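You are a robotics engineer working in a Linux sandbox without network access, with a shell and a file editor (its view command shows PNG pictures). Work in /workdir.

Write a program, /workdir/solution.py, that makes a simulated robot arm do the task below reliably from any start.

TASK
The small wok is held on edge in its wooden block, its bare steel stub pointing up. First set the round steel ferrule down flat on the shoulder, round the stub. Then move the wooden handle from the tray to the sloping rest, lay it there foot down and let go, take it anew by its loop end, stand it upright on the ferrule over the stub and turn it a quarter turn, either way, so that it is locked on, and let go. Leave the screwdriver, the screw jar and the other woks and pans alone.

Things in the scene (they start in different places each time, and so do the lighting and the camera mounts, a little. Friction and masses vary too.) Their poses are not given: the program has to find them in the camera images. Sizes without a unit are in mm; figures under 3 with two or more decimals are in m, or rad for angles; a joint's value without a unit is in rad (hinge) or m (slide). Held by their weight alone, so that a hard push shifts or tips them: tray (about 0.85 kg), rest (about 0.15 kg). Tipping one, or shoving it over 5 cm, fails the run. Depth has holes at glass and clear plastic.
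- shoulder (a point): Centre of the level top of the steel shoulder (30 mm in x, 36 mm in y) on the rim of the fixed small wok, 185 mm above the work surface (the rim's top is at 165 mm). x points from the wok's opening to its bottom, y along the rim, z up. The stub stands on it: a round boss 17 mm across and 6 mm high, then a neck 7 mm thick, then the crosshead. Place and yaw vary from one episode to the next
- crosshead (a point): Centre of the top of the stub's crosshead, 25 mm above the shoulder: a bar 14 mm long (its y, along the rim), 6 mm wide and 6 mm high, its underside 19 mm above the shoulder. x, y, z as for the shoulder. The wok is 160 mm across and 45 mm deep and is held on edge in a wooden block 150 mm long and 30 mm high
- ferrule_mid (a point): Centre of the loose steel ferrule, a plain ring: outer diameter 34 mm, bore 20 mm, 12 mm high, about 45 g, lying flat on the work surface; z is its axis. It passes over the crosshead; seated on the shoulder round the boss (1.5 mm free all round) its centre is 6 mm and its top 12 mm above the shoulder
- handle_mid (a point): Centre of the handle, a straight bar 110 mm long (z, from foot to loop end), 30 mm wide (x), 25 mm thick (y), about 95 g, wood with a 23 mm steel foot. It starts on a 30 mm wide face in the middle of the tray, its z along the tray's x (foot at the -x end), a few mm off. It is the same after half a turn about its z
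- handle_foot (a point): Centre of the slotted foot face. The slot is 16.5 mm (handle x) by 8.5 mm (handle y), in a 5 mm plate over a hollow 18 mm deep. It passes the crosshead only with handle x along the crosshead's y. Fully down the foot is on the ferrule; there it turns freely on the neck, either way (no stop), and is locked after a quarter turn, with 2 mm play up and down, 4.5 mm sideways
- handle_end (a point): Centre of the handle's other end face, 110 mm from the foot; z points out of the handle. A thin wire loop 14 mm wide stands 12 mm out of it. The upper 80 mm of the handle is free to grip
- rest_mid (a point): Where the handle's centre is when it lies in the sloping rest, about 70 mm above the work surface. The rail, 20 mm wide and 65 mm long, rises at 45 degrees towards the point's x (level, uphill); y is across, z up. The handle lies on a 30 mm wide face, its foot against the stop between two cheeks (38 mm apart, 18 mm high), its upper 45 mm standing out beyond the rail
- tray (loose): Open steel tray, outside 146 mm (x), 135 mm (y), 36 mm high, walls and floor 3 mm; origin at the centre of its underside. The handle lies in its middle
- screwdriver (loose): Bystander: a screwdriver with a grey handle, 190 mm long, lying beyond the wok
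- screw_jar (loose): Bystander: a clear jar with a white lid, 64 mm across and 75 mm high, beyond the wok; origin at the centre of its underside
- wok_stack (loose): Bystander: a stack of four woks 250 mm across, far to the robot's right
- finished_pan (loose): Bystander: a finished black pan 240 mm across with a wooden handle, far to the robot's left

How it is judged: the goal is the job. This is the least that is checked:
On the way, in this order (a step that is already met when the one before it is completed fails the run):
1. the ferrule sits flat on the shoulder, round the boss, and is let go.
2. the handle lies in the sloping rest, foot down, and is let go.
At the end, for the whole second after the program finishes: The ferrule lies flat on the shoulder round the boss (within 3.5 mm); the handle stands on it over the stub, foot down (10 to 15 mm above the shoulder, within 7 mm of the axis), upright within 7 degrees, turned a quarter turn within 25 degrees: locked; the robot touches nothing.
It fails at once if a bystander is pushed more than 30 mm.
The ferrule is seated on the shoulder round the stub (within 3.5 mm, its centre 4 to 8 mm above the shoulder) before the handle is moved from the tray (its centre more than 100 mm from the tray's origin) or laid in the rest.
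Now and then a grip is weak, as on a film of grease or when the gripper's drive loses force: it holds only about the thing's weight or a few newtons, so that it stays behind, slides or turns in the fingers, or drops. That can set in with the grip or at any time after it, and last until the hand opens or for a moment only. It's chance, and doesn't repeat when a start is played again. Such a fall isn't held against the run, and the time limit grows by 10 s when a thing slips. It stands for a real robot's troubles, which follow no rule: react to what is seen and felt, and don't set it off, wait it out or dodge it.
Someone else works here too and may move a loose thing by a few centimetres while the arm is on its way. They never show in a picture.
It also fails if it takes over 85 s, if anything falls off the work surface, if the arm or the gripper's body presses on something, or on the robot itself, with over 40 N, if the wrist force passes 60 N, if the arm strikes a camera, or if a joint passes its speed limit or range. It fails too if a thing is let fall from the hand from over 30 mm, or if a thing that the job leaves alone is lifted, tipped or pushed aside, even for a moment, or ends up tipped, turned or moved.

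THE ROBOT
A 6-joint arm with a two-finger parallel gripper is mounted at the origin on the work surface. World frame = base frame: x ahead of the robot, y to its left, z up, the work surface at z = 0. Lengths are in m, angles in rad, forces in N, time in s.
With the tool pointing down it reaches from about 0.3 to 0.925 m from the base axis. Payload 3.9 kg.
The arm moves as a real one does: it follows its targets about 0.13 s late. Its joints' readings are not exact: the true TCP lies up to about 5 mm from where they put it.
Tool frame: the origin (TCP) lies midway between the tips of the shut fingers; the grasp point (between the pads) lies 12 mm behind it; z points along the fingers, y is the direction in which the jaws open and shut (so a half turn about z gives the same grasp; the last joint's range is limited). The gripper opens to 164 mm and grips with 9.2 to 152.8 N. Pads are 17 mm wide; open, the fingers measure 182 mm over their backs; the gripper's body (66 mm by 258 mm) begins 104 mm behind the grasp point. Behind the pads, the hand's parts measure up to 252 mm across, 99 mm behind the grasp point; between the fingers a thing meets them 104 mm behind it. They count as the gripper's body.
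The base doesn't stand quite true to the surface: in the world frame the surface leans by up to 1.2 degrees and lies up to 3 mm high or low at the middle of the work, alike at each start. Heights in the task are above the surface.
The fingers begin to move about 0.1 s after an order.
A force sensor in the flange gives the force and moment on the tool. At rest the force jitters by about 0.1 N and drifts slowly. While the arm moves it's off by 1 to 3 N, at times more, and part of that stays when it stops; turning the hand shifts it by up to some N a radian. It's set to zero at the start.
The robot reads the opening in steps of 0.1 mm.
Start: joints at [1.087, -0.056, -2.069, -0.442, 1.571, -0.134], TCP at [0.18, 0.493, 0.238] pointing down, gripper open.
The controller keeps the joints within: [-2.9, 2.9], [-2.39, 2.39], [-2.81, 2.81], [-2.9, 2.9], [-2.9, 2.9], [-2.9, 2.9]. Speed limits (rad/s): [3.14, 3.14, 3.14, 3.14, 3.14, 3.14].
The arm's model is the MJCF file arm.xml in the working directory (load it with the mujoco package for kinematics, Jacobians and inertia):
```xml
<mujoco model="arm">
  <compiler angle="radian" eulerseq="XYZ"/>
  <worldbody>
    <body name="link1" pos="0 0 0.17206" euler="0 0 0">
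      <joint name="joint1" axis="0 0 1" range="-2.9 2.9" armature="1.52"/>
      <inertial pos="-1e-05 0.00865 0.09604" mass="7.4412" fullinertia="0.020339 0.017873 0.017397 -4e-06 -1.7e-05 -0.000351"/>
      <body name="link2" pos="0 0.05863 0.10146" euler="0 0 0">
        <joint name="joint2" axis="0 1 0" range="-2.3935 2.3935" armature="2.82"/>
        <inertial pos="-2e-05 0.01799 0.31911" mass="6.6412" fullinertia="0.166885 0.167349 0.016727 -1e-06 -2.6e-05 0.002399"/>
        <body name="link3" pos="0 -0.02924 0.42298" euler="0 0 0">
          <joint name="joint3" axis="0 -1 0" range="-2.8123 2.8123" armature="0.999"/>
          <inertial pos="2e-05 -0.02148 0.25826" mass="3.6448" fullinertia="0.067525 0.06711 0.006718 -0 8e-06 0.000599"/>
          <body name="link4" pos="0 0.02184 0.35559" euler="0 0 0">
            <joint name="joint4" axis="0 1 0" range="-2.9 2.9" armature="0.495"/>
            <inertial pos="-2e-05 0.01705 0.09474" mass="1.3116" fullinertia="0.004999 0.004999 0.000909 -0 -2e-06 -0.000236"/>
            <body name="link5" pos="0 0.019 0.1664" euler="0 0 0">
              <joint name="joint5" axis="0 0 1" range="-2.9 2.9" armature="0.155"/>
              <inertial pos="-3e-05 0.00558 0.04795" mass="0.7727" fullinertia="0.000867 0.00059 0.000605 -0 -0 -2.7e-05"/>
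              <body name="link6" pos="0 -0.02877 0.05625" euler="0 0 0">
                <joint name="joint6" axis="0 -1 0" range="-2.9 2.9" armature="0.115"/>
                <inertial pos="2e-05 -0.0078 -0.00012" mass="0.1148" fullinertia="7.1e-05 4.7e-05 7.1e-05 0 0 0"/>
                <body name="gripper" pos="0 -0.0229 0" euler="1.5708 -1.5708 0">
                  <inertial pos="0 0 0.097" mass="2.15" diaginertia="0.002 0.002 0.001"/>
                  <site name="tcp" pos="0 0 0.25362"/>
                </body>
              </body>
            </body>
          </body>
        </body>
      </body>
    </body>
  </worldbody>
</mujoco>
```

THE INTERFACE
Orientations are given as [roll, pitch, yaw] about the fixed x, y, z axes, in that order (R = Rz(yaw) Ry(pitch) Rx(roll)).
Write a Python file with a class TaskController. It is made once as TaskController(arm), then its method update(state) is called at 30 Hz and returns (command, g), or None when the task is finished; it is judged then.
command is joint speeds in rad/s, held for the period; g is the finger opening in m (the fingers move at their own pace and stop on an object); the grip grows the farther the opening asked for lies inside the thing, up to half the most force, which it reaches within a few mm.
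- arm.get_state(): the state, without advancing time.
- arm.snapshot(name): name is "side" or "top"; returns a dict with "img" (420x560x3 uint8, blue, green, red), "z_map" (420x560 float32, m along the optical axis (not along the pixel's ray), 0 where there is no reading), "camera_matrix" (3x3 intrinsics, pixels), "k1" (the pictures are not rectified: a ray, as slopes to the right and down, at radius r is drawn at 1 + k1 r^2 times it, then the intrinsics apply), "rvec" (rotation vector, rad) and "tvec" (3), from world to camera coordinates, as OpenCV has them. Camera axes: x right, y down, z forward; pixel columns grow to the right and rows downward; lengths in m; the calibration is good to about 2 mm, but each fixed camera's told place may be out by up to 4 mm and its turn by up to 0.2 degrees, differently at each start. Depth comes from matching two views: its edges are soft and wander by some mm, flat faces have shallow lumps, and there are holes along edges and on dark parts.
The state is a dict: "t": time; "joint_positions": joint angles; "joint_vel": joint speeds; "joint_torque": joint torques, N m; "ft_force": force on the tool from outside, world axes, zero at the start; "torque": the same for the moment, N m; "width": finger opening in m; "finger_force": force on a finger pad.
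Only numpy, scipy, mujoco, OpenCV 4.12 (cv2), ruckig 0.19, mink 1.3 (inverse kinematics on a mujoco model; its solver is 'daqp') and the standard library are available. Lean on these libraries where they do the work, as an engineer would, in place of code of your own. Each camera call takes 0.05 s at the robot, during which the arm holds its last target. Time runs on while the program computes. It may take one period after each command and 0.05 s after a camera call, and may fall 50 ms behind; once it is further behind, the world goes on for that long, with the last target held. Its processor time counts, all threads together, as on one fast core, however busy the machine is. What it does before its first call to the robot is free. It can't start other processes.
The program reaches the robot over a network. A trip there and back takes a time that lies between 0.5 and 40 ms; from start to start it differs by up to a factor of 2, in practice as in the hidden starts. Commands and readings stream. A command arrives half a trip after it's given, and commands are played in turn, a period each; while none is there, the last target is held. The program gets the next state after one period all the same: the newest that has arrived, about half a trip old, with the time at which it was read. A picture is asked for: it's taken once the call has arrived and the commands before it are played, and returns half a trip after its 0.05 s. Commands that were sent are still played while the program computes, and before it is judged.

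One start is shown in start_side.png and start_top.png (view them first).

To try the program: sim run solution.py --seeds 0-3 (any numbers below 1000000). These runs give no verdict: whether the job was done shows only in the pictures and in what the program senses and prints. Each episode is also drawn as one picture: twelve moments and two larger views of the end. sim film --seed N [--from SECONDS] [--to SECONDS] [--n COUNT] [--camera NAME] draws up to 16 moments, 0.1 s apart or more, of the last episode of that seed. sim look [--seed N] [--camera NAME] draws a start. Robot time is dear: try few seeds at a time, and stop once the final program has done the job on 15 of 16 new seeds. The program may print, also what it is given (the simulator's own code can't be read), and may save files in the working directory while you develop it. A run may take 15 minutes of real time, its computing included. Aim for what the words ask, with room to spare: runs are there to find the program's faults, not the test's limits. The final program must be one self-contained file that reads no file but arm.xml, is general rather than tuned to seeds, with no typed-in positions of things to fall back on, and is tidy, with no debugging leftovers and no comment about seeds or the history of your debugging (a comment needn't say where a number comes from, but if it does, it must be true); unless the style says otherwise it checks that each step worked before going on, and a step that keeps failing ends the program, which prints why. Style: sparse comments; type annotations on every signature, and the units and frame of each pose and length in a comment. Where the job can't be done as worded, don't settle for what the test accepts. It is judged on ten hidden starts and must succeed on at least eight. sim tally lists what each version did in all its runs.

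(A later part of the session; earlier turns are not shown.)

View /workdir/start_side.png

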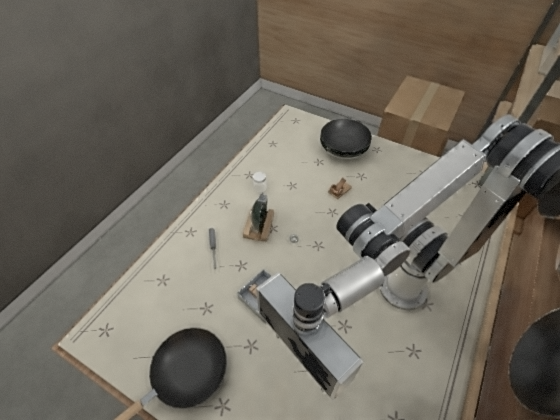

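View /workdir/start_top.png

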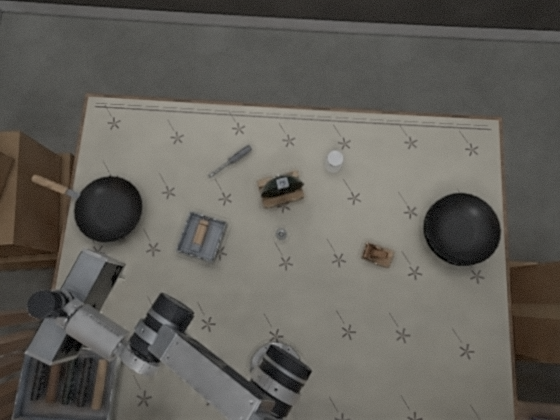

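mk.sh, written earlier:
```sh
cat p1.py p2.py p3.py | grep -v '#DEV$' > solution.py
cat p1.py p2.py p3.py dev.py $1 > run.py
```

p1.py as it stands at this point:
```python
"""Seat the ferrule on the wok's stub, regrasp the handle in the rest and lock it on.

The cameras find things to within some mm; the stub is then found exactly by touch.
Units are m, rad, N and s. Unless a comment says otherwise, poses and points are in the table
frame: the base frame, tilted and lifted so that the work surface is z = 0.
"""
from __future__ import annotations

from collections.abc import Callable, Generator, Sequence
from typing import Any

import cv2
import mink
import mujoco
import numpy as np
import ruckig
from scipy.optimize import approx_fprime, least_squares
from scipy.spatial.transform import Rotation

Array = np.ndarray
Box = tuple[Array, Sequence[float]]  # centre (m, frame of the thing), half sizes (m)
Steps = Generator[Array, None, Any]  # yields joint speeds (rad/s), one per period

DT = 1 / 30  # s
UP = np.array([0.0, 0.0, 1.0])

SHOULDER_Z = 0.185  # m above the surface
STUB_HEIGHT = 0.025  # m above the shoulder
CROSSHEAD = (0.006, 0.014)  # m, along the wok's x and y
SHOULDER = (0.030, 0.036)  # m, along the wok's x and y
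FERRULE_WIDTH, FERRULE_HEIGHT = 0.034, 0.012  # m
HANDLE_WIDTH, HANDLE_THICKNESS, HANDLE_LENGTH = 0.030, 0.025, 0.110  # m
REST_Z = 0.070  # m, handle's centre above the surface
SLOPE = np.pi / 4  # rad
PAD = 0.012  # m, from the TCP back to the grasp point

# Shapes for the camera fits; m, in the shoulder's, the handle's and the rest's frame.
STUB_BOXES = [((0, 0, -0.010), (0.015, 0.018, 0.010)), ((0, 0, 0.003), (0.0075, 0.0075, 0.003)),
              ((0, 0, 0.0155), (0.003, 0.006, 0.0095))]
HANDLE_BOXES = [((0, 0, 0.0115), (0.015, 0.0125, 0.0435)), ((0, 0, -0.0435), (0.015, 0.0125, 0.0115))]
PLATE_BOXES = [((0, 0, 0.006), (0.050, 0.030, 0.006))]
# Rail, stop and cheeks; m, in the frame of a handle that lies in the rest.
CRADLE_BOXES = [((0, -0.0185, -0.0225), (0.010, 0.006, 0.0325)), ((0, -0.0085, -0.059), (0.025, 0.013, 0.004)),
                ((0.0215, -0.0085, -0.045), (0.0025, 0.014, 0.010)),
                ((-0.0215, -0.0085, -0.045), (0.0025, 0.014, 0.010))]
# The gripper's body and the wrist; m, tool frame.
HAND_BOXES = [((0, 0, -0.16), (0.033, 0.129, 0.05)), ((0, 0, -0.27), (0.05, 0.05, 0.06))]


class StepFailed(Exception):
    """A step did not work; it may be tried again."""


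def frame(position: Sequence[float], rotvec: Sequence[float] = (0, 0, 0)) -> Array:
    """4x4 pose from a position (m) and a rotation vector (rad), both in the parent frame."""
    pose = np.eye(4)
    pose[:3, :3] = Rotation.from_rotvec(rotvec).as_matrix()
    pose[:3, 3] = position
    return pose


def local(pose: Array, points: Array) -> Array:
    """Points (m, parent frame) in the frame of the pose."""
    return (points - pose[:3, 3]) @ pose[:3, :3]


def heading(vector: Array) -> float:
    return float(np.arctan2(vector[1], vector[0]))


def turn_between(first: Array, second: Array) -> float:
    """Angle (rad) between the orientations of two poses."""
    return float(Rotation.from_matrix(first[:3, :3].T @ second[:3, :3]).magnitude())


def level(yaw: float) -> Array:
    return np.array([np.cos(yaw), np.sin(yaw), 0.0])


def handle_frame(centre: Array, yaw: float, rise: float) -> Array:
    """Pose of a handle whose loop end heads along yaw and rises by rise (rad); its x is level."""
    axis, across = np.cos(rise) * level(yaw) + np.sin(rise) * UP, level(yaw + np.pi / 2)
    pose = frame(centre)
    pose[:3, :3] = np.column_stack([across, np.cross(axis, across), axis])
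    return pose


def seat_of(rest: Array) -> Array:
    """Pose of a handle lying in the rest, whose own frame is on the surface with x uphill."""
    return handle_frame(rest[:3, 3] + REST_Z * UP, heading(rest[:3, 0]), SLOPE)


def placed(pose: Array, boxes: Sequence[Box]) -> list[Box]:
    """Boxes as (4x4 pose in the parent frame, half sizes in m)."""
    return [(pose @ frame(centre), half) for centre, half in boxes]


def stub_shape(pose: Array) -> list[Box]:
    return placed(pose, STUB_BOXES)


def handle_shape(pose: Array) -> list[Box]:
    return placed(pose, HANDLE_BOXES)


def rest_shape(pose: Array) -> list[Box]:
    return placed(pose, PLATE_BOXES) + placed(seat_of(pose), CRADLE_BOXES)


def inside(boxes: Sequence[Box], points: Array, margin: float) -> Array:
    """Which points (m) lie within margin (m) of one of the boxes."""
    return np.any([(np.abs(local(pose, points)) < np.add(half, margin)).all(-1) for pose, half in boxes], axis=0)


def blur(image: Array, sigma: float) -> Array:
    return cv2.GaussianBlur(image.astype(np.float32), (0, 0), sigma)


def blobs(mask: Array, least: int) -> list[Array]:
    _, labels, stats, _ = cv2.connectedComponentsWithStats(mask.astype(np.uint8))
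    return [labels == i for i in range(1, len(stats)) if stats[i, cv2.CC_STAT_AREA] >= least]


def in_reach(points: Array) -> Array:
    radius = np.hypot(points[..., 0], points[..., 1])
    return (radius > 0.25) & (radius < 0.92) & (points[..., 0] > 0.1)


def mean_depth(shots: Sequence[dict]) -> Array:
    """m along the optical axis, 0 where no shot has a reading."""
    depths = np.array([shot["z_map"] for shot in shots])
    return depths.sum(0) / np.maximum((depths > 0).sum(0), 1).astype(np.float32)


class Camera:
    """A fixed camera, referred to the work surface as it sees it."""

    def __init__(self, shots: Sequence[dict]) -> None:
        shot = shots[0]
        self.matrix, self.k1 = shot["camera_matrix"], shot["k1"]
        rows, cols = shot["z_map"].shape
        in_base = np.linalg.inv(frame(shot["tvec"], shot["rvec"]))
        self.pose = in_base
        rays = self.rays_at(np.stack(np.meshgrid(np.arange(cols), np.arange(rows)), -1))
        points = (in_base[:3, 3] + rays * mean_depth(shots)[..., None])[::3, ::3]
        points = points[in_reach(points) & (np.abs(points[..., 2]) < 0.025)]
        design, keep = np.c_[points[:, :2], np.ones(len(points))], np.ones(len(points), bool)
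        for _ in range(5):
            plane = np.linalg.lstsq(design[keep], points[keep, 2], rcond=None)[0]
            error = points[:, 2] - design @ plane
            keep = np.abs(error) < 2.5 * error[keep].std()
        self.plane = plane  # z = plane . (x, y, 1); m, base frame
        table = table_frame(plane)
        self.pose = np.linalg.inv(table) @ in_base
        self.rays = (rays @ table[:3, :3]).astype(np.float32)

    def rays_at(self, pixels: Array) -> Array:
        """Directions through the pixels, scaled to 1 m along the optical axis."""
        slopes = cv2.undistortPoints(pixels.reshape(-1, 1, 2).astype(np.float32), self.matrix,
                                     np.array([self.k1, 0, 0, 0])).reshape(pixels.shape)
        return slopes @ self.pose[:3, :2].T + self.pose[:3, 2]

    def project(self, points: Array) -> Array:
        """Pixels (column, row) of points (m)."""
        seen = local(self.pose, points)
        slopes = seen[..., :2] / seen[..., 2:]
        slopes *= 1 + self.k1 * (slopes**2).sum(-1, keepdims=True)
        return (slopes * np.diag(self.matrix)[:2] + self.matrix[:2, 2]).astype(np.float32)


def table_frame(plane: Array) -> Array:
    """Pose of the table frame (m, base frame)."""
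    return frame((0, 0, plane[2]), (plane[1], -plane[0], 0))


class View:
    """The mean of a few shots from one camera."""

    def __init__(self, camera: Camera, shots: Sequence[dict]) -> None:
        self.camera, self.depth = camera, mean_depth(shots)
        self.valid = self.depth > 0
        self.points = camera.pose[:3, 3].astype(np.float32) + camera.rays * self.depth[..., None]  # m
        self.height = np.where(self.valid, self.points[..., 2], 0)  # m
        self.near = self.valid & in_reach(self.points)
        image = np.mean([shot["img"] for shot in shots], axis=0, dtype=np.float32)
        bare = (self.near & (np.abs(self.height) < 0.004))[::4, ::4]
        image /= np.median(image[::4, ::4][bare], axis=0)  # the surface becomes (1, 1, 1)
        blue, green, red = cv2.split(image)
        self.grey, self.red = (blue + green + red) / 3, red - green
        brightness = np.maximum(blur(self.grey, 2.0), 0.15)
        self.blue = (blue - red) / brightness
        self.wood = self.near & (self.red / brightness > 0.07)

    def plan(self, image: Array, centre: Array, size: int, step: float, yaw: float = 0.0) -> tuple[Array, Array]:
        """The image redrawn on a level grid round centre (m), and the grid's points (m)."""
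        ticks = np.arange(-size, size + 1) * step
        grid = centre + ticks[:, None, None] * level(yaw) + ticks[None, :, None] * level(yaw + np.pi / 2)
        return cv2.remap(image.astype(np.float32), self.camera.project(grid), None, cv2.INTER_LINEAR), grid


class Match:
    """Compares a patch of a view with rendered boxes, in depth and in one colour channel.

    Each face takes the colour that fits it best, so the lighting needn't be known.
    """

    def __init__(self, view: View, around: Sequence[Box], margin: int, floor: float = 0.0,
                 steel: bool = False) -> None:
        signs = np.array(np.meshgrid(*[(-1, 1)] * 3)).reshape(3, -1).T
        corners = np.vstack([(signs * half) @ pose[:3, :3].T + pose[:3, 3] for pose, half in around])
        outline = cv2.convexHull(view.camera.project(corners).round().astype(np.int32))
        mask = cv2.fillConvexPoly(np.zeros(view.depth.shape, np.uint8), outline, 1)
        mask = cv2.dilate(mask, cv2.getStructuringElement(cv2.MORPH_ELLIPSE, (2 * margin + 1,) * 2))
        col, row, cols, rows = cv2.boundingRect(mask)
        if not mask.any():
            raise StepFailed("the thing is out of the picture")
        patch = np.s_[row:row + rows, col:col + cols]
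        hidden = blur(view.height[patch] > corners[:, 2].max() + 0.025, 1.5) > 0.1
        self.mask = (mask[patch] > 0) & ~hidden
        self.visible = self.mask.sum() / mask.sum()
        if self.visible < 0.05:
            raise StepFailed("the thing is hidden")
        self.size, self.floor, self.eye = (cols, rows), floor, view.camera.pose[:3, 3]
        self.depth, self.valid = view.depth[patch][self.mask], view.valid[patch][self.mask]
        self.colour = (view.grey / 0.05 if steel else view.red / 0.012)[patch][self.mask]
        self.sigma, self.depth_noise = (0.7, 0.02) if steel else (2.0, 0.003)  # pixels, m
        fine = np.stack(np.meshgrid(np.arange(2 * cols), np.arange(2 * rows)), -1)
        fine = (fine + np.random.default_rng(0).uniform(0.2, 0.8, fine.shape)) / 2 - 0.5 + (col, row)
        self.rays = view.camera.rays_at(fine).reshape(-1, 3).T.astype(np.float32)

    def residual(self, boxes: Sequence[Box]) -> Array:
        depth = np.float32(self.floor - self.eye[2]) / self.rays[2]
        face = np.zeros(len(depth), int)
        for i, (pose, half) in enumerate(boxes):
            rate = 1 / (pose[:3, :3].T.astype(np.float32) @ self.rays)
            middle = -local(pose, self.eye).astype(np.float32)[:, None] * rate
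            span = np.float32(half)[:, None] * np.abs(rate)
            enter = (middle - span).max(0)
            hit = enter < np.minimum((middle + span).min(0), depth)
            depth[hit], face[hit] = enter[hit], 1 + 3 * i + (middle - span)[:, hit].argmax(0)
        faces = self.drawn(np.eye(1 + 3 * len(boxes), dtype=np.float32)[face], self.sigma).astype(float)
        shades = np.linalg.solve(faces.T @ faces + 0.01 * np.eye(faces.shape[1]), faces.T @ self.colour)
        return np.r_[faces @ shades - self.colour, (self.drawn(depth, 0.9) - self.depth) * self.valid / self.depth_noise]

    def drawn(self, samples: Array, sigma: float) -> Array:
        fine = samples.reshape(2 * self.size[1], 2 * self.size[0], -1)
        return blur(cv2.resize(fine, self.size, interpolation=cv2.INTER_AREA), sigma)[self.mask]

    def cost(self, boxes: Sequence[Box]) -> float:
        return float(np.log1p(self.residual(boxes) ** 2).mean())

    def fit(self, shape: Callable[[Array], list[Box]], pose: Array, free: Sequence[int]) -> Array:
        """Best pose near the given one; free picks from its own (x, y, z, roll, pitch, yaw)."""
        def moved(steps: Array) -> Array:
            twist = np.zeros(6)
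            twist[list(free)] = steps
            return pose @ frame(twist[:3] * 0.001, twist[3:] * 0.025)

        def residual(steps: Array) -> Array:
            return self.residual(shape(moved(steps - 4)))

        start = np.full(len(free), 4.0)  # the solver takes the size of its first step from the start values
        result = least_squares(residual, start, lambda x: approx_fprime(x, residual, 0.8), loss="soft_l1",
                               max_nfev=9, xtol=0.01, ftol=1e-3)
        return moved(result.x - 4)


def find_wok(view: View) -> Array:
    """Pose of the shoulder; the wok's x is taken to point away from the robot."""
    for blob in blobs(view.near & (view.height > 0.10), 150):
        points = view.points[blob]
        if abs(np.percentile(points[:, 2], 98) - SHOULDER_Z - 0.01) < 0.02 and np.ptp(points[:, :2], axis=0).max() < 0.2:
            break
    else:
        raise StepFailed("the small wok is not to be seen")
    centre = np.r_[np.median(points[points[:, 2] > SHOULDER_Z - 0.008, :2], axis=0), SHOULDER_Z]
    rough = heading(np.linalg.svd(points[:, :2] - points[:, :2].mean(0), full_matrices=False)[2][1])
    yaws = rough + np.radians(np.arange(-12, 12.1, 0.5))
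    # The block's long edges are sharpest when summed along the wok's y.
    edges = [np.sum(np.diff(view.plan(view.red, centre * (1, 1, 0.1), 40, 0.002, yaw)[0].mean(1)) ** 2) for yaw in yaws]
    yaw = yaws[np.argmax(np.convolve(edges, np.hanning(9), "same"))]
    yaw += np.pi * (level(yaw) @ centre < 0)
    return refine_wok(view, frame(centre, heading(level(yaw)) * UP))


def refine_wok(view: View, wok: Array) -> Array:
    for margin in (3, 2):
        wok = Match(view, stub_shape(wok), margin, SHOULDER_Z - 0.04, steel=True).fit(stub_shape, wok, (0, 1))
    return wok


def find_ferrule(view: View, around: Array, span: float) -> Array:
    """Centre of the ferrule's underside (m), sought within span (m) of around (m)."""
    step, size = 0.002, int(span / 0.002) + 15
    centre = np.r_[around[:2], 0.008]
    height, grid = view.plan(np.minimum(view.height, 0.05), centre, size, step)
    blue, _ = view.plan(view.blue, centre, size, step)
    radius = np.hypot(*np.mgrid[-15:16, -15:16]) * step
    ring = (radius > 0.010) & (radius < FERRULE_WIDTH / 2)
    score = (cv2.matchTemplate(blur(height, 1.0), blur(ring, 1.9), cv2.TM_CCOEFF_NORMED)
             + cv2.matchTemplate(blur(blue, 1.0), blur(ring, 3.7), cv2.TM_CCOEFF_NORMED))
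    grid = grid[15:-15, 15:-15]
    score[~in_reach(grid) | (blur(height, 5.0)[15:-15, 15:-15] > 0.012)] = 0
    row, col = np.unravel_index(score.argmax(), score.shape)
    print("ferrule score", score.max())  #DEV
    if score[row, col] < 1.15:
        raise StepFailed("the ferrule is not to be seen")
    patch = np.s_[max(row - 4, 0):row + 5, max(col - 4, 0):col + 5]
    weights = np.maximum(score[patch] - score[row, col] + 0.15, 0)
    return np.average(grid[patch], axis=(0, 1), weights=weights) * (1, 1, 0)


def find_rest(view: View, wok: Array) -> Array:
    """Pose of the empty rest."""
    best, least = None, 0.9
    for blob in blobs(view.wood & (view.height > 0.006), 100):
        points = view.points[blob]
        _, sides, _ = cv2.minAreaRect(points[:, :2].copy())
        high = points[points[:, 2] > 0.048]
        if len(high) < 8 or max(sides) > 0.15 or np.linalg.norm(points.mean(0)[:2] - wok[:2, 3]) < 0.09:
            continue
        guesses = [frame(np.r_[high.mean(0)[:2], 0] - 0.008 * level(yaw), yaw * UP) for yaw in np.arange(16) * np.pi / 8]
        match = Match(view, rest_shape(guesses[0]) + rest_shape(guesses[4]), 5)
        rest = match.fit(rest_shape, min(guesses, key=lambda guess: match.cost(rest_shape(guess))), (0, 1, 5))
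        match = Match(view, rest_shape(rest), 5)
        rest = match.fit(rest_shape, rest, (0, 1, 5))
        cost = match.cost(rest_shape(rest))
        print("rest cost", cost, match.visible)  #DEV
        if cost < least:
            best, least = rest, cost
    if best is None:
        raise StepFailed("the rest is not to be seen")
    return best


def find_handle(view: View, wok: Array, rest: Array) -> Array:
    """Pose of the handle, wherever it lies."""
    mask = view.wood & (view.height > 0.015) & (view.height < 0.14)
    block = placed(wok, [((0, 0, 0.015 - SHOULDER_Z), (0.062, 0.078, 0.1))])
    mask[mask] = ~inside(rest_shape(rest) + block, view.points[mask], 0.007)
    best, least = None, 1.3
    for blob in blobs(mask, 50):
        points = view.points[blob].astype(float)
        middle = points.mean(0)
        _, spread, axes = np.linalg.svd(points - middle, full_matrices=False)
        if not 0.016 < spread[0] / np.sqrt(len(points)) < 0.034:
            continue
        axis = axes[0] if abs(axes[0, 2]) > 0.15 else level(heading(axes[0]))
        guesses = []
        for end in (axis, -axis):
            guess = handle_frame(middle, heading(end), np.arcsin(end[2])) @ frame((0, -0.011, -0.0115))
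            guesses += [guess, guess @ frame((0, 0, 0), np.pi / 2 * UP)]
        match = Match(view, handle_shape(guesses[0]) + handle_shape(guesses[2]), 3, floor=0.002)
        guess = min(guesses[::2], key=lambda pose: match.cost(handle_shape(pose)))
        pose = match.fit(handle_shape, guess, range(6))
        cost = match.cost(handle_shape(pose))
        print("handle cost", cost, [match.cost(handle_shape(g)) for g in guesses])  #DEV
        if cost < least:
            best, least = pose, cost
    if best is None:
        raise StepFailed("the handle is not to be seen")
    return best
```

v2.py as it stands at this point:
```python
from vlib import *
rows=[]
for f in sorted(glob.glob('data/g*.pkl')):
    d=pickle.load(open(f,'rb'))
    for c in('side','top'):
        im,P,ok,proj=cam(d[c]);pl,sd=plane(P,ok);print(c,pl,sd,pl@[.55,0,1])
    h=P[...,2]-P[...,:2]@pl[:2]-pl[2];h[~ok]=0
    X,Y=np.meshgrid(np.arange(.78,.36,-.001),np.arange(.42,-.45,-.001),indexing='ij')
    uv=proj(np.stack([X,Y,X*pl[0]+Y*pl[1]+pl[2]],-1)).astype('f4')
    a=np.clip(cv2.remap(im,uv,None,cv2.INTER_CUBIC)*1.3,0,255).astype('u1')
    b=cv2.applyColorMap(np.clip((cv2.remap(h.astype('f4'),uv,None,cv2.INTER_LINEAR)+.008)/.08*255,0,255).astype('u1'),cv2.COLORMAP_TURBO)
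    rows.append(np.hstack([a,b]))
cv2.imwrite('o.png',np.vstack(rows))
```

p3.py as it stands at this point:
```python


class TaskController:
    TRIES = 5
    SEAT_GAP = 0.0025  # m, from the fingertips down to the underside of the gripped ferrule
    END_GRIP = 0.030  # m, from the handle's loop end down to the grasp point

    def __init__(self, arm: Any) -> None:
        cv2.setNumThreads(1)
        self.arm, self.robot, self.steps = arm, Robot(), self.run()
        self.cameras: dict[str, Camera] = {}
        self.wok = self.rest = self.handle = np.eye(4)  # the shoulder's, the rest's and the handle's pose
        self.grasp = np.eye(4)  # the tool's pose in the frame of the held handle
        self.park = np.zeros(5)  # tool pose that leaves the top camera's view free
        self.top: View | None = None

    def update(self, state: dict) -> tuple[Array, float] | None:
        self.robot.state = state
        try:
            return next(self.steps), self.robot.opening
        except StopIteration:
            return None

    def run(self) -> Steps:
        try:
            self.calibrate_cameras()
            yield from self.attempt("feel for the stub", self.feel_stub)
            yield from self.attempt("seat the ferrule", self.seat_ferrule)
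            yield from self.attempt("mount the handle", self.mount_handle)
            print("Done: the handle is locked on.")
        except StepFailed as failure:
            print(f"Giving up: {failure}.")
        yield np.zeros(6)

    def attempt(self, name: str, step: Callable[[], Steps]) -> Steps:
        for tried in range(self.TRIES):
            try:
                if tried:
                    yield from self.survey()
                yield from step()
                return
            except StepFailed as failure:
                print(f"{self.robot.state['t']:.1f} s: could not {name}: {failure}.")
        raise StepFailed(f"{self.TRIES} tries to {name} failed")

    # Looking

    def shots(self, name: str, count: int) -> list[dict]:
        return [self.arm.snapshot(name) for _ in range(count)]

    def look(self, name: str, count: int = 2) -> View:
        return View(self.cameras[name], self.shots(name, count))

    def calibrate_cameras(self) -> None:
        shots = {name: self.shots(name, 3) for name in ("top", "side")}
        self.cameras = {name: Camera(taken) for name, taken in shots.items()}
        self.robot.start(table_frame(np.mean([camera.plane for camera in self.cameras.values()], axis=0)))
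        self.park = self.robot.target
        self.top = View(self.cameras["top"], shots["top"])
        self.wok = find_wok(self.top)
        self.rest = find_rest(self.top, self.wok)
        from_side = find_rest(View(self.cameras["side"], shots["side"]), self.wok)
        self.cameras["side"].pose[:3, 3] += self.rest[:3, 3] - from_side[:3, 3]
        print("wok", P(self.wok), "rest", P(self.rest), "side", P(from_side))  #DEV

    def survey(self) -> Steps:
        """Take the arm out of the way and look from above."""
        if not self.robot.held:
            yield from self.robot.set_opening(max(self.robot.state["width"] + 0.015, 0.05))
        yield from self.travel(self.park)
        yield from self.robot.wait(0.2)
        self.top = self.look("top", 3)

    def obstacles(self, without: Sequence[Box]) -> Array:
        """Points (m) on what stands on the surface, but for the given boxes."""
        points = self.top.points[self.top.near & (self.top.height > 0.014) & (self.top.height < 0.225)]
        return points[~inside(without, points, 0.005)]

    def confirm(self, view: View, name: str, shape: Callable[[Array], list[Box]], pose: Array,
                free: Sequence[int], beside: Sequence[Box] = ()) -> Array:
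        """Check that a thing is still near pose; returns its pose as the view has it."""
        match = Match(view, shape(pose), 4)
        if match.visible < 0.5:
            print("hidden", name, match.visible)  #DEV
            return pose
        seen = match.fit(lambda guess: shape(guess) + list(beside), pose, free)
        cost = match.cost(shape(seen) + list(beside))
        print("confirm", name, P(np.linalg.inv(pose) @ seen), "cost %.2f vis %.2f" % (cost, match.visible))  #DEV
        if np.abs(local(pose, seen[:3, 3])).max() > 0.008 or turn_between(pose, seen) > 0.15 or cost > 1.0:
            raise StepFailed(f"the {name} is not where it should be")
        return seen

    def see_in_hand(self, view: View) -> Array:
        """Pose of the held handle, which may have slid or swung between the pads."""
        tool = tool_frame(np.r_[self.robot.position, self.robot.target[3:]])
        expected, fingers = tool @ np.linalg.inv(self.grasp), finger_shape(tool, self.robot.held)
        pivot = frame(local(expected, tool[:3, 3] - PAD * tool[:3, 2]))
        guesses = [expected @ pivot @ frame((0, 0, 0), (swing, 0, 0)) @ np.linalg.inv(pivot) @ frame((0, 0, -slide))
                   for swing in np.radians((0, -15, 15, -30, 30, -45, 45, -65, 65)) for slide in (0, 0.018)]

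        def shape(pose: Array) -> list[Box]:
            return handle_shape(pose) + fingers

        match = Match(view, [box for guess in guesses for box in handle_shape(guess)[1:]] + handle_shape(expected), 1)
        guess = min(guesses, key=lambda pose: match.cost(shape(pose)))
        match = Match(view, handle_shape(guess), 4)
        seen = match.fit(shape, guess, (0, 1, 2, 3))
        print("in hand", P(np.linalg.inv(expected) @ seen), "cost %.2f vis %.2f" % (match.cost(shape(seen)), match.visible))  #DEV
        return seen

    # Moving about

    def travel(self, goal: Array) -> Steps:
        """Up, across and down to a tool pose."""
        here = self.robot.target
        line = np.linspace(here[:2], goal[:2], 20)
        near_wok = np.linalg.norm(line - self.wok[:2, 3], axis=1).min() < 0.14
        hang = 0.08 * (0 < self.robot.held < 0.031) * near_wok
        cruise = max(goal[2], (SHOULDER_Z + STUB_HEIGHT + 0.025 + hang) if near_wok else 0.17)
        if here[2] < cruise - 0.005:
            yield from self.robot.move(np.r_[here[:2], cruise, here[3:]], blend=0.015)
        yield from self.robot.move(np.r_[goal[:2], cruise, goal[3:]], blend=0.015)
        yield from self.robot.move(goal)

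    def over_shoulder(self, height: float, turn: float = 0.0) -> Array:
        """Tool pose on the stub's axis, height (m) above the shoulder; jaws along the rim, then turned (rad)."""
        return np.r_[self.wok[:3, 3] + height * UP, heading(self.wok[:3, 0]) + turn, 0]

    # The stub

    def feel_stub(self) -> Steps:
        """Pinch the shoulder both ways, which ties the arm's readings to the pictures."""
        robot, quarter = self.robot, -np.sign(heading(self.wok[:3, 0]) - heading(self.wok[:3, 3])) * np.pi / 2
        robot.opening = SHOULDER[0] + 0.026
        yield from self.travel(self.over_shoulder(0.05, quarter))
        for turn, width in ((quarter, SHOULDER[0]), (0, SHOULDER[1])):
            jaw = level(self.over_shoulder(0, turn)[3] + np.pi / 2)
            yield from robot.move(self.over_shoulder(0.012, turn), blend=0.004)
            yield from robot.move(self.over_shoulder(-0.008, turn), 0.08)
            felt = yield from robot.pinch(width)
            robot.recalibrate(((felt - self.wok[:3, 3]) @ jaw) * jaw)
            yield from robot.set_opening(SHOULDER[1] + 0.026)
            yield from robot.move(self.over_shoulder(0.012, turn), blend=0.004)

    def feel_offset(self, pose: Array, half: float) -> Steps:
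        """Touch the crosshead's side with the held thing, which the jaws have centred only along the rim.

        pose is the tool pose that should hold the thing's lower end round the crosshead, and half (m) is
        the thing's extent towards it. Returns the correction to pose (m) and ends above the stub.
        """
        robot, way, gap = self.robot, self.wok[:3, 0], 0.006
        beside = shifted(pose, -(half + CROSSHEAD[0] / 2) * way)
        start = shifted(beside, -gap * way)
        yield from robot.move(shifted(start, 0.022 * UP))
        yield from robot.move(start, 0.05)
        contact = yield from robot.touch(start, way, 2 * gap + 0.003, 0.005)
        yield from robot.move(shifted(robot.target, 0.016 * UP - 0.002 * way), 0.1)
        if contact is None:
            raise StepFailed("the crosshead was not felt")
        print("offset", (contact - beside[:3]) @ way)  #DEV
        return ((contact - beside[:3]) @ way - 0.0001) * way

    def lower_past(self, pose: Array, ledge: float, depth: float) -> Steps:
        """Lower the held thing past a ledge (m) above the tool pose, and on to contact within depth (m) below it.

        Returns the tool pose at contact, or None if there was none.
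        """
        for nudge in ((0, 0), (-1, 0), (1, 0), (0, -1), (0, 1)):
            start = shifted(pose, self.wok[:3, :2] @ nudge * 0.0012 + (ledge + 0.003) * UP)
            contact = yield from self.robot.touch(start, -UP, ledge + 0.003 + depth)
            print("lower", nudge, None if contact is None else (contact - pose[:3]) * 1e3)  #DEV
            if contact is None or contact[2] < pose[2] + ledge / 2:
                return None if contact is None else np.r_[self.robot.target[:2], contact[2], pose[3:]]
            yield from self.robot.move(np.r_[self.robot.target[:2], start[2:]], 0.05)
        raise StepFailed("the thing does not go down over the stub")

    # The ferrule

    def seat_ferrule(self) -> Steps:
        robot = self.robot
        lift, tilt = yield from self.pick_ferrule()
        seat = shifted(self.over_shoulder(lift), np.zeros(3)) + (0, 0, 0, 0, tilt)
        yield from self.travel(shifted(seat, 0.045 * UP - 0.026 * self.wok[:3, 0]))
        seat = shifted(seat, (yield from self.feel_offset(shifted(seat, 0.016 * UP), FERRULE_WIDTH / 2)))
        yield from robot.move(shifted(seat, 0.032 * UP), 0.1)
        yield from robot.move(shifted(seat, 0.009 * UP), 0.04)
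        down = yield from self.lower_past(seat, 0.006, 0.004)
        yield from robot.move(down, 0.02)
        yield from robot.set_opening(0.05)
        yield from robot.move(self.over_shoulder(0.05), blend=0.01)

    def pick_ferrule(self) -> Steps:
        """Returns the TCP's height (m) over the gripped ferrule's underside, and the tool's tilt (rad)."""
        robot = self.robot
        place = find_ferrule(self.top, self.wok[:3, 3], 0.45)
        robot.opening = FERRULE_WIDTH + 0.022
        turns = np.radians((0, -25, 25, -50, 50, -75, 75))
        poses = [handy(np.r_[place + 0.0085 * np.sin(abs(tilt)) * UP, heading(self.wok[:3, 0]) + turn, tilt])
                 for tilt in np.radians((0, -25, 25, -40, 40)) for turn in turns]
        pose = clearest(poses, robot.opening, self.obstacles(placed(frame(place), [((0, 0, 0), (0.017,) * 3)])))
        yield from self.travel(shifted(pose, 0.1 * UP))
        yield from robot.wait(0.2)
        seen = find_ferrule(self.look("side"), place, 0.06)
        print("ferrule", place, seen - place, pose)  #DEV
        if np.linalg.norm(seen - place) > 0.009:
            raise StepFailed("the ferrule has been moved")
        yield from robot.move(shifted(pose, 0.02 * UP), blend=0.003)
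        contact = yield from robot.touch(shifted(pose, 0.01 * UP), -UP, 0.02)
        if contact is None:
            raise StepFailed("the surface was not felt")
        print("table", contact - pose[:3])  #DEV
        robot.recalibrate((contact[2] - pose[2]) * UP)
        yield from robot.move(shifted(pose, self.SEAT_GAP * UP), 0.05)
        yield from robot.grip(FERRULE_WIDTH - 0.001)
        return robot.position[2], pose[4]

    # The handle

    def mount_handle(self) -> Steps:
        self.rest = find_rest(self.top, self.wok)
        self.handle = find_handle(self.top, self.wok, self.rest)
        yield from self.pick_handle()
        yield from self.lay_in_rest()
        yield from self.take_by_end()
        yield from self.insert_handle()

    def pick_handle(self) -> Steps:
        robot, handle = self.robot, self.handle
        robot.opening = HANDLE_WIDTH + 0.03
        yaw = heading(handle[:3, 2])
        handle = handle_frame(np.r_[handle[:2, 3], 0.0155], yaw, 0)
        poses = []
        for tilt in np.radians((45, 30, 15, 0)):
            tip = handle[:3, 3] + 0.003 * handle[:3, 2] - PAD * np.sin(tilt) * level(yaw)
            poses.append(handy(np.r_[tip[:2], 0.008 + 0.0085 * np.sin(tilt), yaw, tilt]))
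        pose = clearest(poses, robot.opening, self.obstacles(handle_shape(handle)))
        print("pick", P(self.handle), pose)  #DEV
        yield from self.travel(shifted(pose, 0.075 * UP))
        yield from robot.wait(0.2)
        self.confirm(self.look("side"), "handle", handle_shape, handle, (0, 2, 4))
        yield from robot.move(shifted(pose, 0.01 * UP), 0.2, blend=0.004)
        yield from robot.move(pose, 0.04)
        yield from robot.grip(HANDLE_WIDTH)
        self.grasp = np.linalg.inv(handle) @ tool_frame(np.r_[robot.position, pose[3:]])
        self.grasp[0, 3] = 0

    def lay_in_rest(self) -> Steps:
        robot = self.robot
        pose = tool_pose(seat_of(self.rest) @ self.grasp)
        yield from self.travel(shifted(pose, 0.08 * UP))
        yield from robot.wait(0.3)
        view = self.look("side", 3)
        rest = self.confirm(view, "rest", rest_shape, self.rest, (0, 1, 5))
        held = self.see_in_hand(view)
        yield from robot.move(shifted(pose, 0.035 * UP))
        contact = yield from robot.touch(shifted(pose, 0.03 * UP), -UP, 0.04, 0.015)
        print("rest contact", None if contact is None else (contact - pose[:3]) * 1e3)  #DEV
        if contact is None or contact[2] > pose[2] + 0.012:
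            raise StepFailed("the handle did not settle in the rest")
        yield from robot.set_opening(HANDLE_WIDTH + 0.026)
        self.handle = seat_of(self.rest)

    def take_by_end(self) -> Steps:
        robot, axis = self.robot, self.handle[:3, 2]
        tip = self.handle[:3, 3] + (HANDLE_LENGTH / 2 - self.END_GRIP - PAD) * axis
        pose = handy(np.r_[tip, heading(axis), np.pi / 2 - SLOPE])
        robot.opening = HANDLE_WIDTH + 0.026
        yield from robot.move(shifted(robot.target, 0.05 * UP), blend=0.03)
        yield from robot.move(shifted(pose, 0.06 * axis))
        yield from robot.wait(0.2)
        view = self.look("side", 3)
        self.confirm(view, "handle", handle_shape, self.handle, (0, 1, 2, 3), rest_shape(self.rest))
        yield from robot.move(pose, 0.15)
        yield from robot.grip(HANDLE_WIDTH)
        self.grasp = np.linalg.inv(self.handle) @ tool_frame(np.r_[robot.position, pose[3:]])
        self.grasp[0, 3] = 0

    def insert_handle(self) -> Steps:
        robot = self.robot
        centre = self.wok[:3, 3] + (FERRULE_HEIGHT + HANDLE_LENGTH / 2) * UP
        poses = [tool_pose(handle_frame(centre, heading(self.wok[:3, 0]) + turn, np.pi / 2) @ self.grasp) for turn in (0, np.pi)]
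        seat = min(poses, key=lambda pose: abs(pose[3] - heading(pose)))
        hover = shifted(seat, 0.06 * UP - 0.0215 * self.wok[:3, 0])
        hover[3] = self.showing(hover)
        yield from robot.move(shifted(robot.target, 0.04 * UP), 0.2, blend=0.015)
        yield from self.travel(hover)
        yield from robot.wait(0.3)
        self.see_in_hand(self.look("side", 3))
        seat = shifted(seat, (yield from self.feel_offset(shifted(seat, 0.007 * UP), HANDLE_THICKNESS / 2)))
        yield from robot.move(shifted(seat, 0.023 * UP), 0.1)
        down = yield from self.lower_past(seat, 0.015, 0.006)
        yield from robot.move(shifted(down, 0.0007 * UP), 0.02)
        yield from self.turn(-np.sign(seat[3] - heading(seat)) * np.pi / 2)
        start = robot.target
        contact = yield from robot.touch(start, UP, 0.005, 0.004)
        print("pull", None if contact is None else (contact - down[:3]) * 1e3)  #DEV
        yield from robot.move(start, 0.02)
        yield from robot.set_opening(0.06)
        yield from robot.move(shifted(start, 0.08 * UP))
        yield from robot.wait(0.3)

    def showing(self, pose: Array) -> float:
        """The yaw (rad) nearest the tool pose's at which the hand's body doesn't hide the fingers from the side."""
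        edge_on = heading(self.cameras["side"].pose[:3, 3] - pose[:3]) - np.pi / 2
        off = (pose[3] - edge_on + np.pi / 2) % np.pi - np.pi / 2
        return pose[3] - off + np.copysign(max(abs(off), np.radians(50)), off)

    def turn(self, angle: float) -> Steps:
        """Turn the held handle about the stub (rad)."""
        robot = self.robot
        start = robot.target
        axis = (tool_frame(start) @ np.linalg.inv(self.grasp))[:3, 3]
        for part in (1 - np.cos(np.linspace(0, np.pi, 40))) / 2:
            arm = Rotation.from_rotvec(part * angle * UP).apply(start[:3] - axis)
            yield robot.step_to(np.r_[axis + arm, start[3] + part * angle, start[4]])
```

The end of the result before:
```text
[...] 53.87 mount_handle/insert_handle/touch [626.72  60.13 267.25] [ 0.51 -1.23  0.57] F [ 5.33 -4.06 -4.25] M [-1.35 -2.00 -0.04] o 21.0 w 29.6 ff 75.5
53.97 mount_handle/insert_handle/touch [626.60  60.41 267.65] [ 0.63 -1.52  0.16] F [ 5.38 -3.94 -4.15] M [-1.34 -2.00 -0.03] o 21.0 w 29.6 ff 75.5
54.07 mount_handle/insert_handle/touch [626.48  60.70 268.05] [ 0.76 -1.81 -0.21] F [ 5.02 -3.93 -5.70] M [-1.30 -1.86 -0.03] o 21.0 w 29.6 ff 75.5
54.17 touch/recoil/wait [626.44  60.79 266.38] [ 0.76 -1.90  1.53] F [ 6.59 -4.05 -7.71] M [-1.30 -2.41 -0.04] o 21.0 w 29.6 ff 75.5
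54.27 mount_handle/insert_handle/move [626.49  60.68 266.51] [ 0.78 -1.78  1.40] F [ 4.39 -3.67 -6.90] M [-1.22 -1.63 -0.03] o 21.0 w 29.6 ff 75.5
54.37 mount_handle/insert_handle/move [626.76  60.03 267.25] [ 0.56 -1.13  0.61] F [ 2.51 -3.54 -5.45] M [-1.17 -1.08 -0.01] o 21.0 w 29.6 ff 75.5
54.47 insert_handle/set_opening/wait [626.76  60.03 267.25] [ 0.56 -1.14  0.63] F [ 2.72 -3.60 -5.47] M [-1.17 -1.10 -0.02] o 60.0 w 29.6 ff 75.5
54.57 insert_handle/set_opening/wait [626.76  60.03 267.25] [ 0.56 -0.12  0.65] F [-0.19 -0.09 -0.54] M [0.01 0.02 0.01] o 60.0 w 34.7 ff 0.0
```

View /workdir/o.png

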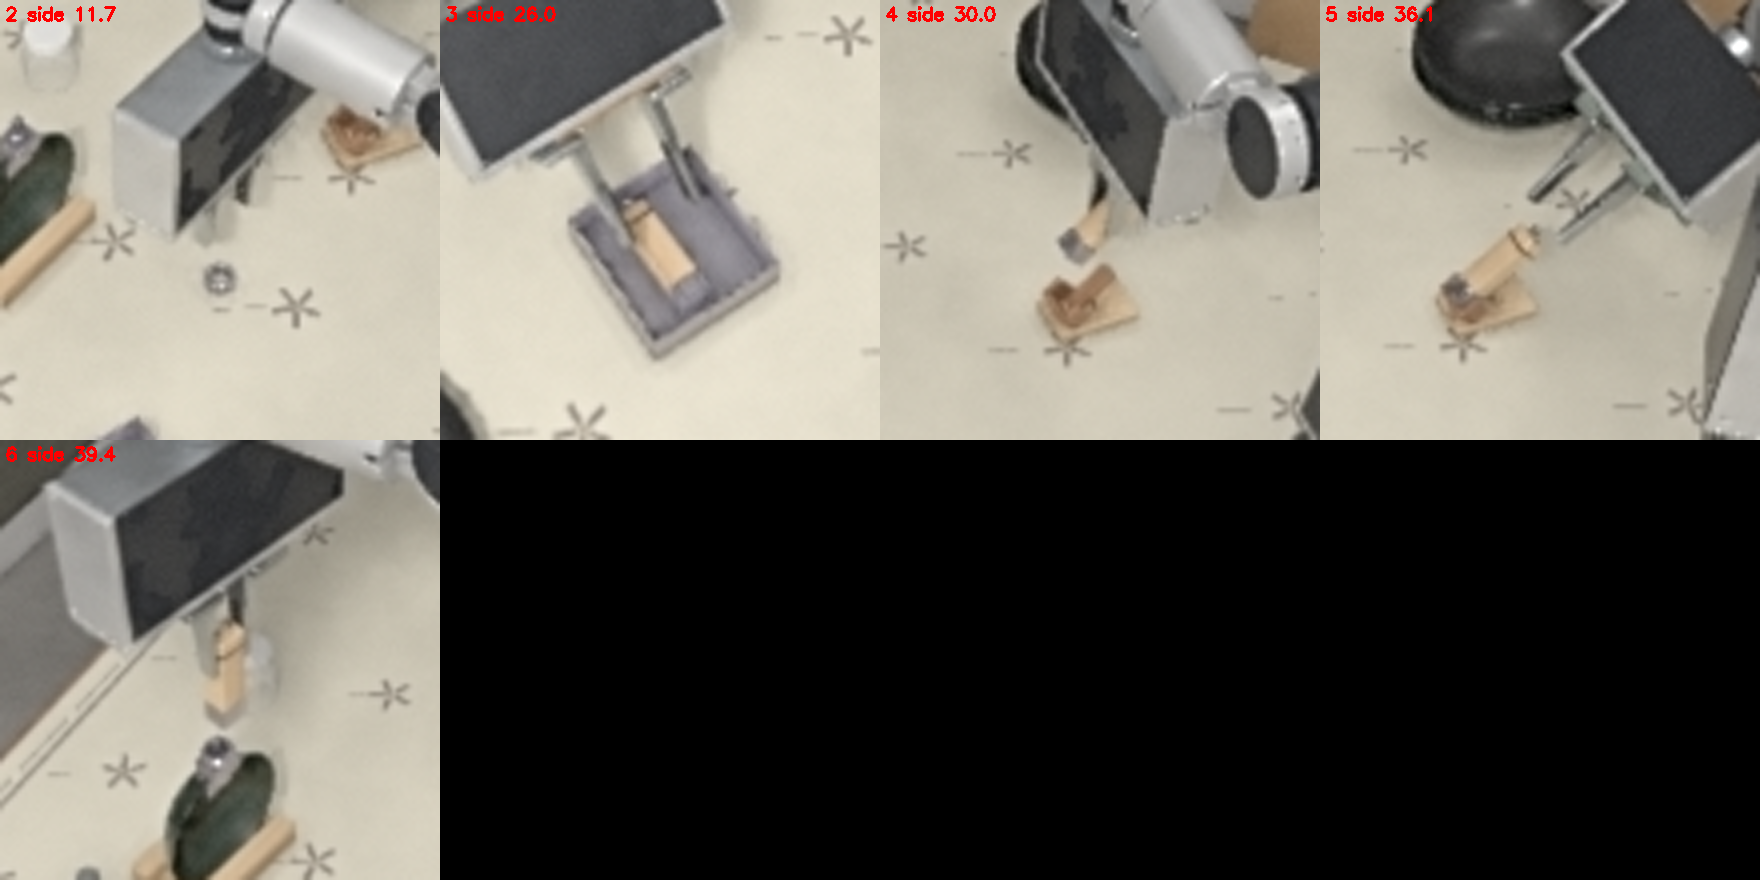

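```bash
cd /workdir; python - <<'E'
s=open('p1.py').read()
s=s.replace('''def find_wok(''','''def misalignment(view: View, reference: View, centre: Array) -> Array:
    """Level motion (4x4) that lays the surface's pattern in view on that in reference, round centre (m)."""
    size, step, patterns = 130, 0.003, []
    for each in (reference, view):
        grey, _ = each.plan(each.grey, centre, size, step)
        bare, _ = each.plan(each.valid & (np.abs(each.height) < 0.007), centre, size, step)
        patterns.append((blur(grey, 1.5) - blur(grey, 5.0), blur(bare, 4.0) > 0.85))
    both = patterns[0][1] & patterns[1][1]
    fixed, moving = (np.clip(pattern, -0.1, 0.1) * blur(both, 2.0) * both for pattern, _ in patterns)
    scores = cv2.matchTemplate(moving, fixed[8:-8, 8:-8], cv2.TM_CCORR)
    warp = np.c_[np.eye(2), np.subtract(cv2.minMaxLoc(scores)[3], 8)].astype(np.float32)
    try:
        score, warp = cv2.findTransformECC(fixed, moving, warp, cv2.MOTION_EUCLIDEAN, (3, 20, 1e-4))
    except cv2.error as error:
        raise StepFailed("the cameras' pictures do not agree") from error
    print("ecc", score)  #DEV
    corner = frame(centre - (size * step, size * step, 0))
    motion = frame((warp[1, 2] * step, warp[0, 2] * step, 0), (0, 0, np.arcsin(warp[0, 1])))
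    return corner @ np.linalg.inv(motion) @ np.linalg.inv(corner)


def find_wok(''',1)
s=s.replace('''    def rays_at(''','''    def correct(self, motion: Array) -> None:
        """Move the camera by a 4x4 motion (m)."""
        self.pose, self.rays = motion @ self.pose, self.rays @ motion[:3, :3].T.astype(np.float32)

    def rays_at(''',1)
open('p1.py','w').write(s)
E
cat > t2.py <<'E'
exec(open('p1.py').read())
import pickle,glob,time,builtins
cv2.setNumThreads(1)
np.set_printoptions(precision=1,suppress=True)
def P(T): return '%s%s'%((T[:3,3]*1e3).round(1),Rotation.from_matrix(T[:3,:3]).as_euler('xyz',degrees=True).round(1))
D=[pickle.load(open(f,'rb')) for f in sorted(glob.glob('data/g*.pkl'))]
for f in glob.glob('data/r14*.pkl'):
    sn=pickle.load(open(f,'rb'))[1];D.append(dict(top=sn[0][3],side=sn[1][3]))
for d in D:
    ct,cs=Camera(d['top'][:3]),Camera(d['side'][:3]);t=View(ct,d['top'][:3]);s=View(cs,d['side'][:3])
    w=find_wok(t);r=find_rest(t,w);f=find_ferrule(t,w[:3,3],.45)
    t0=time.time();M=misalignment(s,t,f);print(time.time()-t0,P(np.linalg.inv(frame(f))@M@frame(f)))
    cs.correct(M);s=View(cs,d['side'][:3])
    print('  rest',P(np.linalg.inv(r)@find_rest(s,w)),'fer',(find_ferrule(s,f,.06)-f)*1e3,'wok',P(np.linalg.inv(w)@refine_wok(s,w)))
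E
OMP_NUM_THREADS=1 python t2.py | grep -v -e score -e cost
```

```text
ecc 0.9085422320962407
0.08459329605102539 [ 1.2 -1.6  0. ][0. 0. 0.]
  rest [-2.4 -3.   0. ][ 0.   0.  -1.3] fer [-0. -2.  0.] wok [-6.2  6.4  0. ][ 0.  0. -0.]
ecc 0.8976591847366477
0.05820775032043457 [6.2 0.9 0. ][ 0.   0.  -0.1]
  rest [-0.9  1.6  0. ][0. 0. 1.] fer [1.9 0.1 0. ] wok [-2.5  2.2  0. ][0. 0. 0.]
ecc 0.8536459675409979
0.05987358093261719 [-1.1  8.6  0. ][0.  0.  0.1]
  rest [0.5 1.  0. ][ 0.   0.  -2.6] fer [ 0.2 -2.6  0. ] wok [ 0.1 12.9  0. ][0. 0. 0.]
ecc 0.8817405473056373
0.05929303169250488 [-2.3 -2.7  0. ][ 0.   0.  -0.1]
  rest [-2.   0.1  0. ][0.  0.  0.9] fer [1.4 0.6 0. ] wok [0.5 0.7 0. ][ 0.  0. -0.]
ecc 0.9185666922624136
0.0595393180847168 [ 0.3 -1.4  0. ][ 0.   0.  -0.2]
  rest [-3.8 -1.1  0. ][0.  0.  1.1] fer [-0.9 -2.7  0. ] wok [-0.8  3.4  0. ][ 0.  0. -0.]
```

```bash
cd /workdir; python - <<'E'
s=open('p3.py').read()
i=s.index('        from_side =');j=s.index('    def survey')
s=s[:i]+'''        side = self.cameras["side"]
        side.correct(misalignment(View(side, shots["side"]), self.top, (self.wok[:3, 3] + self.rest[:3, 3]) * (0.5, 0.5, 0)))
        print("wok", P(self.wok), "rest", P(self.rest))  #DEV

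'''+s[j:]
i=s.index('    def feel_offset');j=s.index('    def lower_past')
s=s[:i]+'''    def feel_offset(self, pose: Array, halves: Sequence[float]) -> Steps:
        """Touch the crosshead's side, and then its end, with the held thing, to learn where that sits.

        pose is the tool pose that should hold the thing's lower end round the crosshead; halves (m) are its
        half sizes along the wok's x and, if it is to be felt too, y. Returns the correction to pose (m).
        """
        robot, offset = self.robot, np.zeros(3)
        for axis, half in enumerate(halves):
            way, gap = self.wok[:3, axis], (0.007, 0.003)[axis]
            beside = shifted(pose, offset - (half + CROSSHEAD[axis] / 2) * way)
            start = shifted(beside, -gap * way)
            if axis == 0:
                yield from robot.move(shifted(start, 0.015 * UP), blend=0.002)
                yield from robot.move(start, 0.05)
            else:
                corner = shifted(start, -(halves[0] + CROSSHEAD[0] / 2 + 0.003) * self.wok[:3, 0])
                yield from robot.move(corner, blend=0.002)
            contact = yield from robot.touch(start, way, 2 * gap + 0.003, 0.005)
            if contact is None:
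                raise StepFailed("the crosshead was not felt")
            offset += ((contact - beside[:3]) @ way) * way
            print("offset", axis, (contact - beside[:3]) @ way)  #DEV
            yield from robot.move(shifted(robot.target, -0.002 * way), blend=0.001)
        yield from robot.move(shifted(robot.target, 0.016 * UP), blend=0.002)
        return offset

'''+s[j:]
s=s.replace("FERRULE_WIDTH / 2)))","[FERRULE_WIDTH / 2])))")
s=s.replace('''        seat = shifted(seat, (yield from self.feel_offset(shifted(seat, 0.007 * UP), HANDLE_THICKNESS / 2)))
''','''        offset = yield from self.feel_offset(shifted(seat, 0.007 * UP), [HANDLE_THICKNESS / 2, HANDLE_WIDTH / 2])
        self.grasp[1, 3] += offset @ (tool_frame(seat) @ np.linalg.inv(self.grasp))[:3, 1]
        seat = shifted(seat, offset)
''')
open('p3.py','w').write(s)
E
sh mk.sh; sim run run.py --seeds 6-9 | grep -v -e score -e "rest cost" -e "handle cost"
```

```text
seed 6: ran (56.34 s, 0.61 s of it while the program computed)
  peaks (forces smoothed over 0.04 s; joint_speed as a share of its limit): {'wrist_N': 9.61, 'joint_speed': 0.73}
  printed:
    [0.0] ecc 0.9181
    [0.0] wok [612.6  13.4 185. ][ 0.   0.  -4.2] rest [ 424.5 -327.6    0. ][   0.     0.  -101.9]
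    [5.3] pinch -0.0005 0.0298 10.2597 -0.0 3.0877
    [9.8] pinch 0.0012 0.0358 9.1583 -0.0 -0.0639
    [12.3] ferrule [ 0.4221 -0.0626  0.    ] [-0.0007 -0.0003  0.    ] [ 0.4221 -0.0626  0.     -0.0738  0.    ]
    [15.9] table [ 0.      0.0001 -0.0029]
    [16.5] grip 0.0317 75.7022
    [21.8] offset 0 0.0039
    [25.7] lower (0, 0) [ 0.2294 -0.0522 -1.7795]
    [26.5] pick [473.1 311.8  15.3][92.9 -0.6 83.6] [ 0.4676  0.3124  0.014  -0.1115  0.7854]
    [28.3] confirm handle [ 0.3  0.  -0.7][ 0.  -3.1  0. ] cost 0.64 vis 0.84
    [29.9] grip 0.0295 75.6319
    [32.4] confirm rest [-0.5  1.4  0. ][ 0.   0.  -0.9] cost 0.39 vis 0.94
    [32.4] in hand [2.2 0.1 5. ][-0.5  0.   0. ] cost 1.55 vis 0.81
    [35.8] rest contact [ 0.1542 -0.0799  0.4628]
    [37.6] confirm handle [ 1.4 -1.5  2.9][ 2.3  0.  -0. ] cost 0.67 vis 1.00
    [38.7] grip 0.0295 76.3645
    [41.0] in hand [ 0.5 -1.   1.2][ 3.3  0.  -0. ] cost 0.95 vis 0.93
    [44.8] offset 0 0.0023
    [47.0] offset 1 -0.0005
    [51.5] lower (0, 0) [0.2787 0.032  0.7753]
    [53.7] pull [-2.0704  2.6507  1.5386]
    [55.0] Done: the handle is locked on.
    [55.0] data/r800263.pkl
seed 7: ran (56.09 s, 0.52 s of it while the program computed)
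  peaks (forces smoothed over 0.04 s; joint_speed as a share of its limit): {'wrist_N': 13.57, 'joint_speed': 0.65}
  printed:
    [0.0] ecc 0.9104
    [0.0] wok [620.1  68.6 185. ][  0.   0. -12.] rest [ 434.5 -299.3    0. ][   0.     0.  -125.4]
    [4.9] pinch 0.0023 0.0298 11.4925 -0.0 10.1553
    [9.4] pinch 0.0011 0.0358 11.2915 0.0 0.571
    [11.7] ferrule [0.4608 0.0581 0.    ] [-0.0018 -0.0003  0.    ] [ 0.4608  0.0581  0.     -0.2087  0.    ]
    [15.3] table [ 0.0001 -0.0001 -0.0022]
    [15.9] grip 0.0317 76.3478
    [20.7] offset 0 0.0018
    [24.6] lower (0, 0) [ 0.2785 -0.0816 -1.7178]
    [25.4] pick [408.1 313.2  16.4][ 88.2  -1.1 107.8] [0.4029 0.3115 0.014  0.3102 0.7854]
    [27.2] confirm handle [ 1.6  0.  -1.5][0.  1.3 0. ] cost 0.70 vis 0.76
    [28.8] grip 0.0295 76.2176
    [31.4] confirm rest [2.2 2.4 0. ][ 0.   0.  -3.9] cost 0.39 vis 0.96
    [31.4] in hand [-0.3 -0.2  2.7][ 1.5  0.  -0. ] cost 1.02 vis 0.67
    [34.8] rest contact [ 0.1251 -0.1325  0.9721]
    [36.6] confirm handle [-0.5 -1.2  0.7][0.7 0.  0. ] cost 0.61 vis 1.00
    [37.7] grip 0.0296 75.5716
    [40.2] in hand [-2.6  4.9 -3.3][-1.5  0.  -0. ] cost 1.04 vis 0.88
    [44.1] offset 0 0.0027
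    [46.7] offset 1 0.0014
    [51.3] lower (0, 0) [ 0.1707 -0.005   0.4157]
    [53.4] pull [-1.7609  2.8599  1.418 ]
    [54.8] Done: the handle is locked on.
    [54.8] data/r3189.pkl
seed 8: ran (30.42 s, 0.76 s of it while the program computed)
  peaks (forces smoothed over 0.04 s; joint_speed as a share of its limit): {'wrist_N': 11.61, 'joint_speed': 0.63}; upsets: ['ferrule was moved 16 mm at 11.7 s']
  printed:
    [0.0] ecc 0.902
    [0.0] wok [603.2  76.9 185. ][ 0.   0.  11.7] rest [ 381.7 -299.1    0. ][   0.     0.  -130.1]
    [5.5] pinch -0.0015 0.0298 10.0239 -0.0 -8.3368
    [9.8] pinch 0.0025 0.0358 9.338 0.0 1.053
    [12.2] 12.2 s: could not seat the ferrule: the ferrule is not to be seen.
    [16.4] 16.4 s: could not seat the ferrule: the ferrule is not to be seen.
    [20.6] 20.6 s: could not seat the ferrule: the ferrule is not to be seen.
    [24.7] 24.7 s: could not seat the ferrule: the ferrule is not to be seen.
    [28.9] 28.9 s: could not seat the ferrule: the ferrule is not to be seen.
    [28.9] Giving up: 5 tries to seat the ferrule failed.
    [29.1] data/r925593.pkl
seed 9: ran (30.05 s, 0.86 s of it while the program computed)
  peaks (forces smoothed over 0.04 s; joint_speed as a share of its limit): {'wrist_N': 13.73, 'joint_speed': 0.63}; upsets: ['ferrule was moved 22 mm at 11.2 s']
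  printed:
    [0.0] ecc 0.9109
    [0.0] wok [638.8  10.4 185. ][ 0.   0.  11.5] rest [ 378.2 -299.1    0. ][   0.    0. -141.]
    [4.7] pinch -0.0077 0.0299 16.557 -0.0 -9.5081
    [9.2] pinch 0.0008 0.0359 16.2584 -0.0 1.2527
    [11.7] 11.7 s: could not seat the ferrule: the ferrule is not to be seen.
    [15.9] 15.9 s: could not seat the ferrule: the ferrule is not to be seen.
    [20.1] 20.1 s: could not seat the ferrule: the ferrule is not to be seen.
    [24.4] 24.4 s: could not seat the ferrule: the ferrule is not to be seen.
    [28.5] 28.5 s: could not seat the ferrule: the ferrule is not to be seen.
    [28.5] Giving up: 5 tries to seat the ferrule failed.
    [28.7] data/r740109.pkl
seed 6 drawn, picture: /workdir/pics/film_11_6.png
seed 7 drawn, picture: /workdir/pics/film_11_7.png
seed 8 drawn, picture: /workdir/pics/film_11_8.png
seed 9 drawn, picture: /workdir/pics/film_11_9.png
4 run
```

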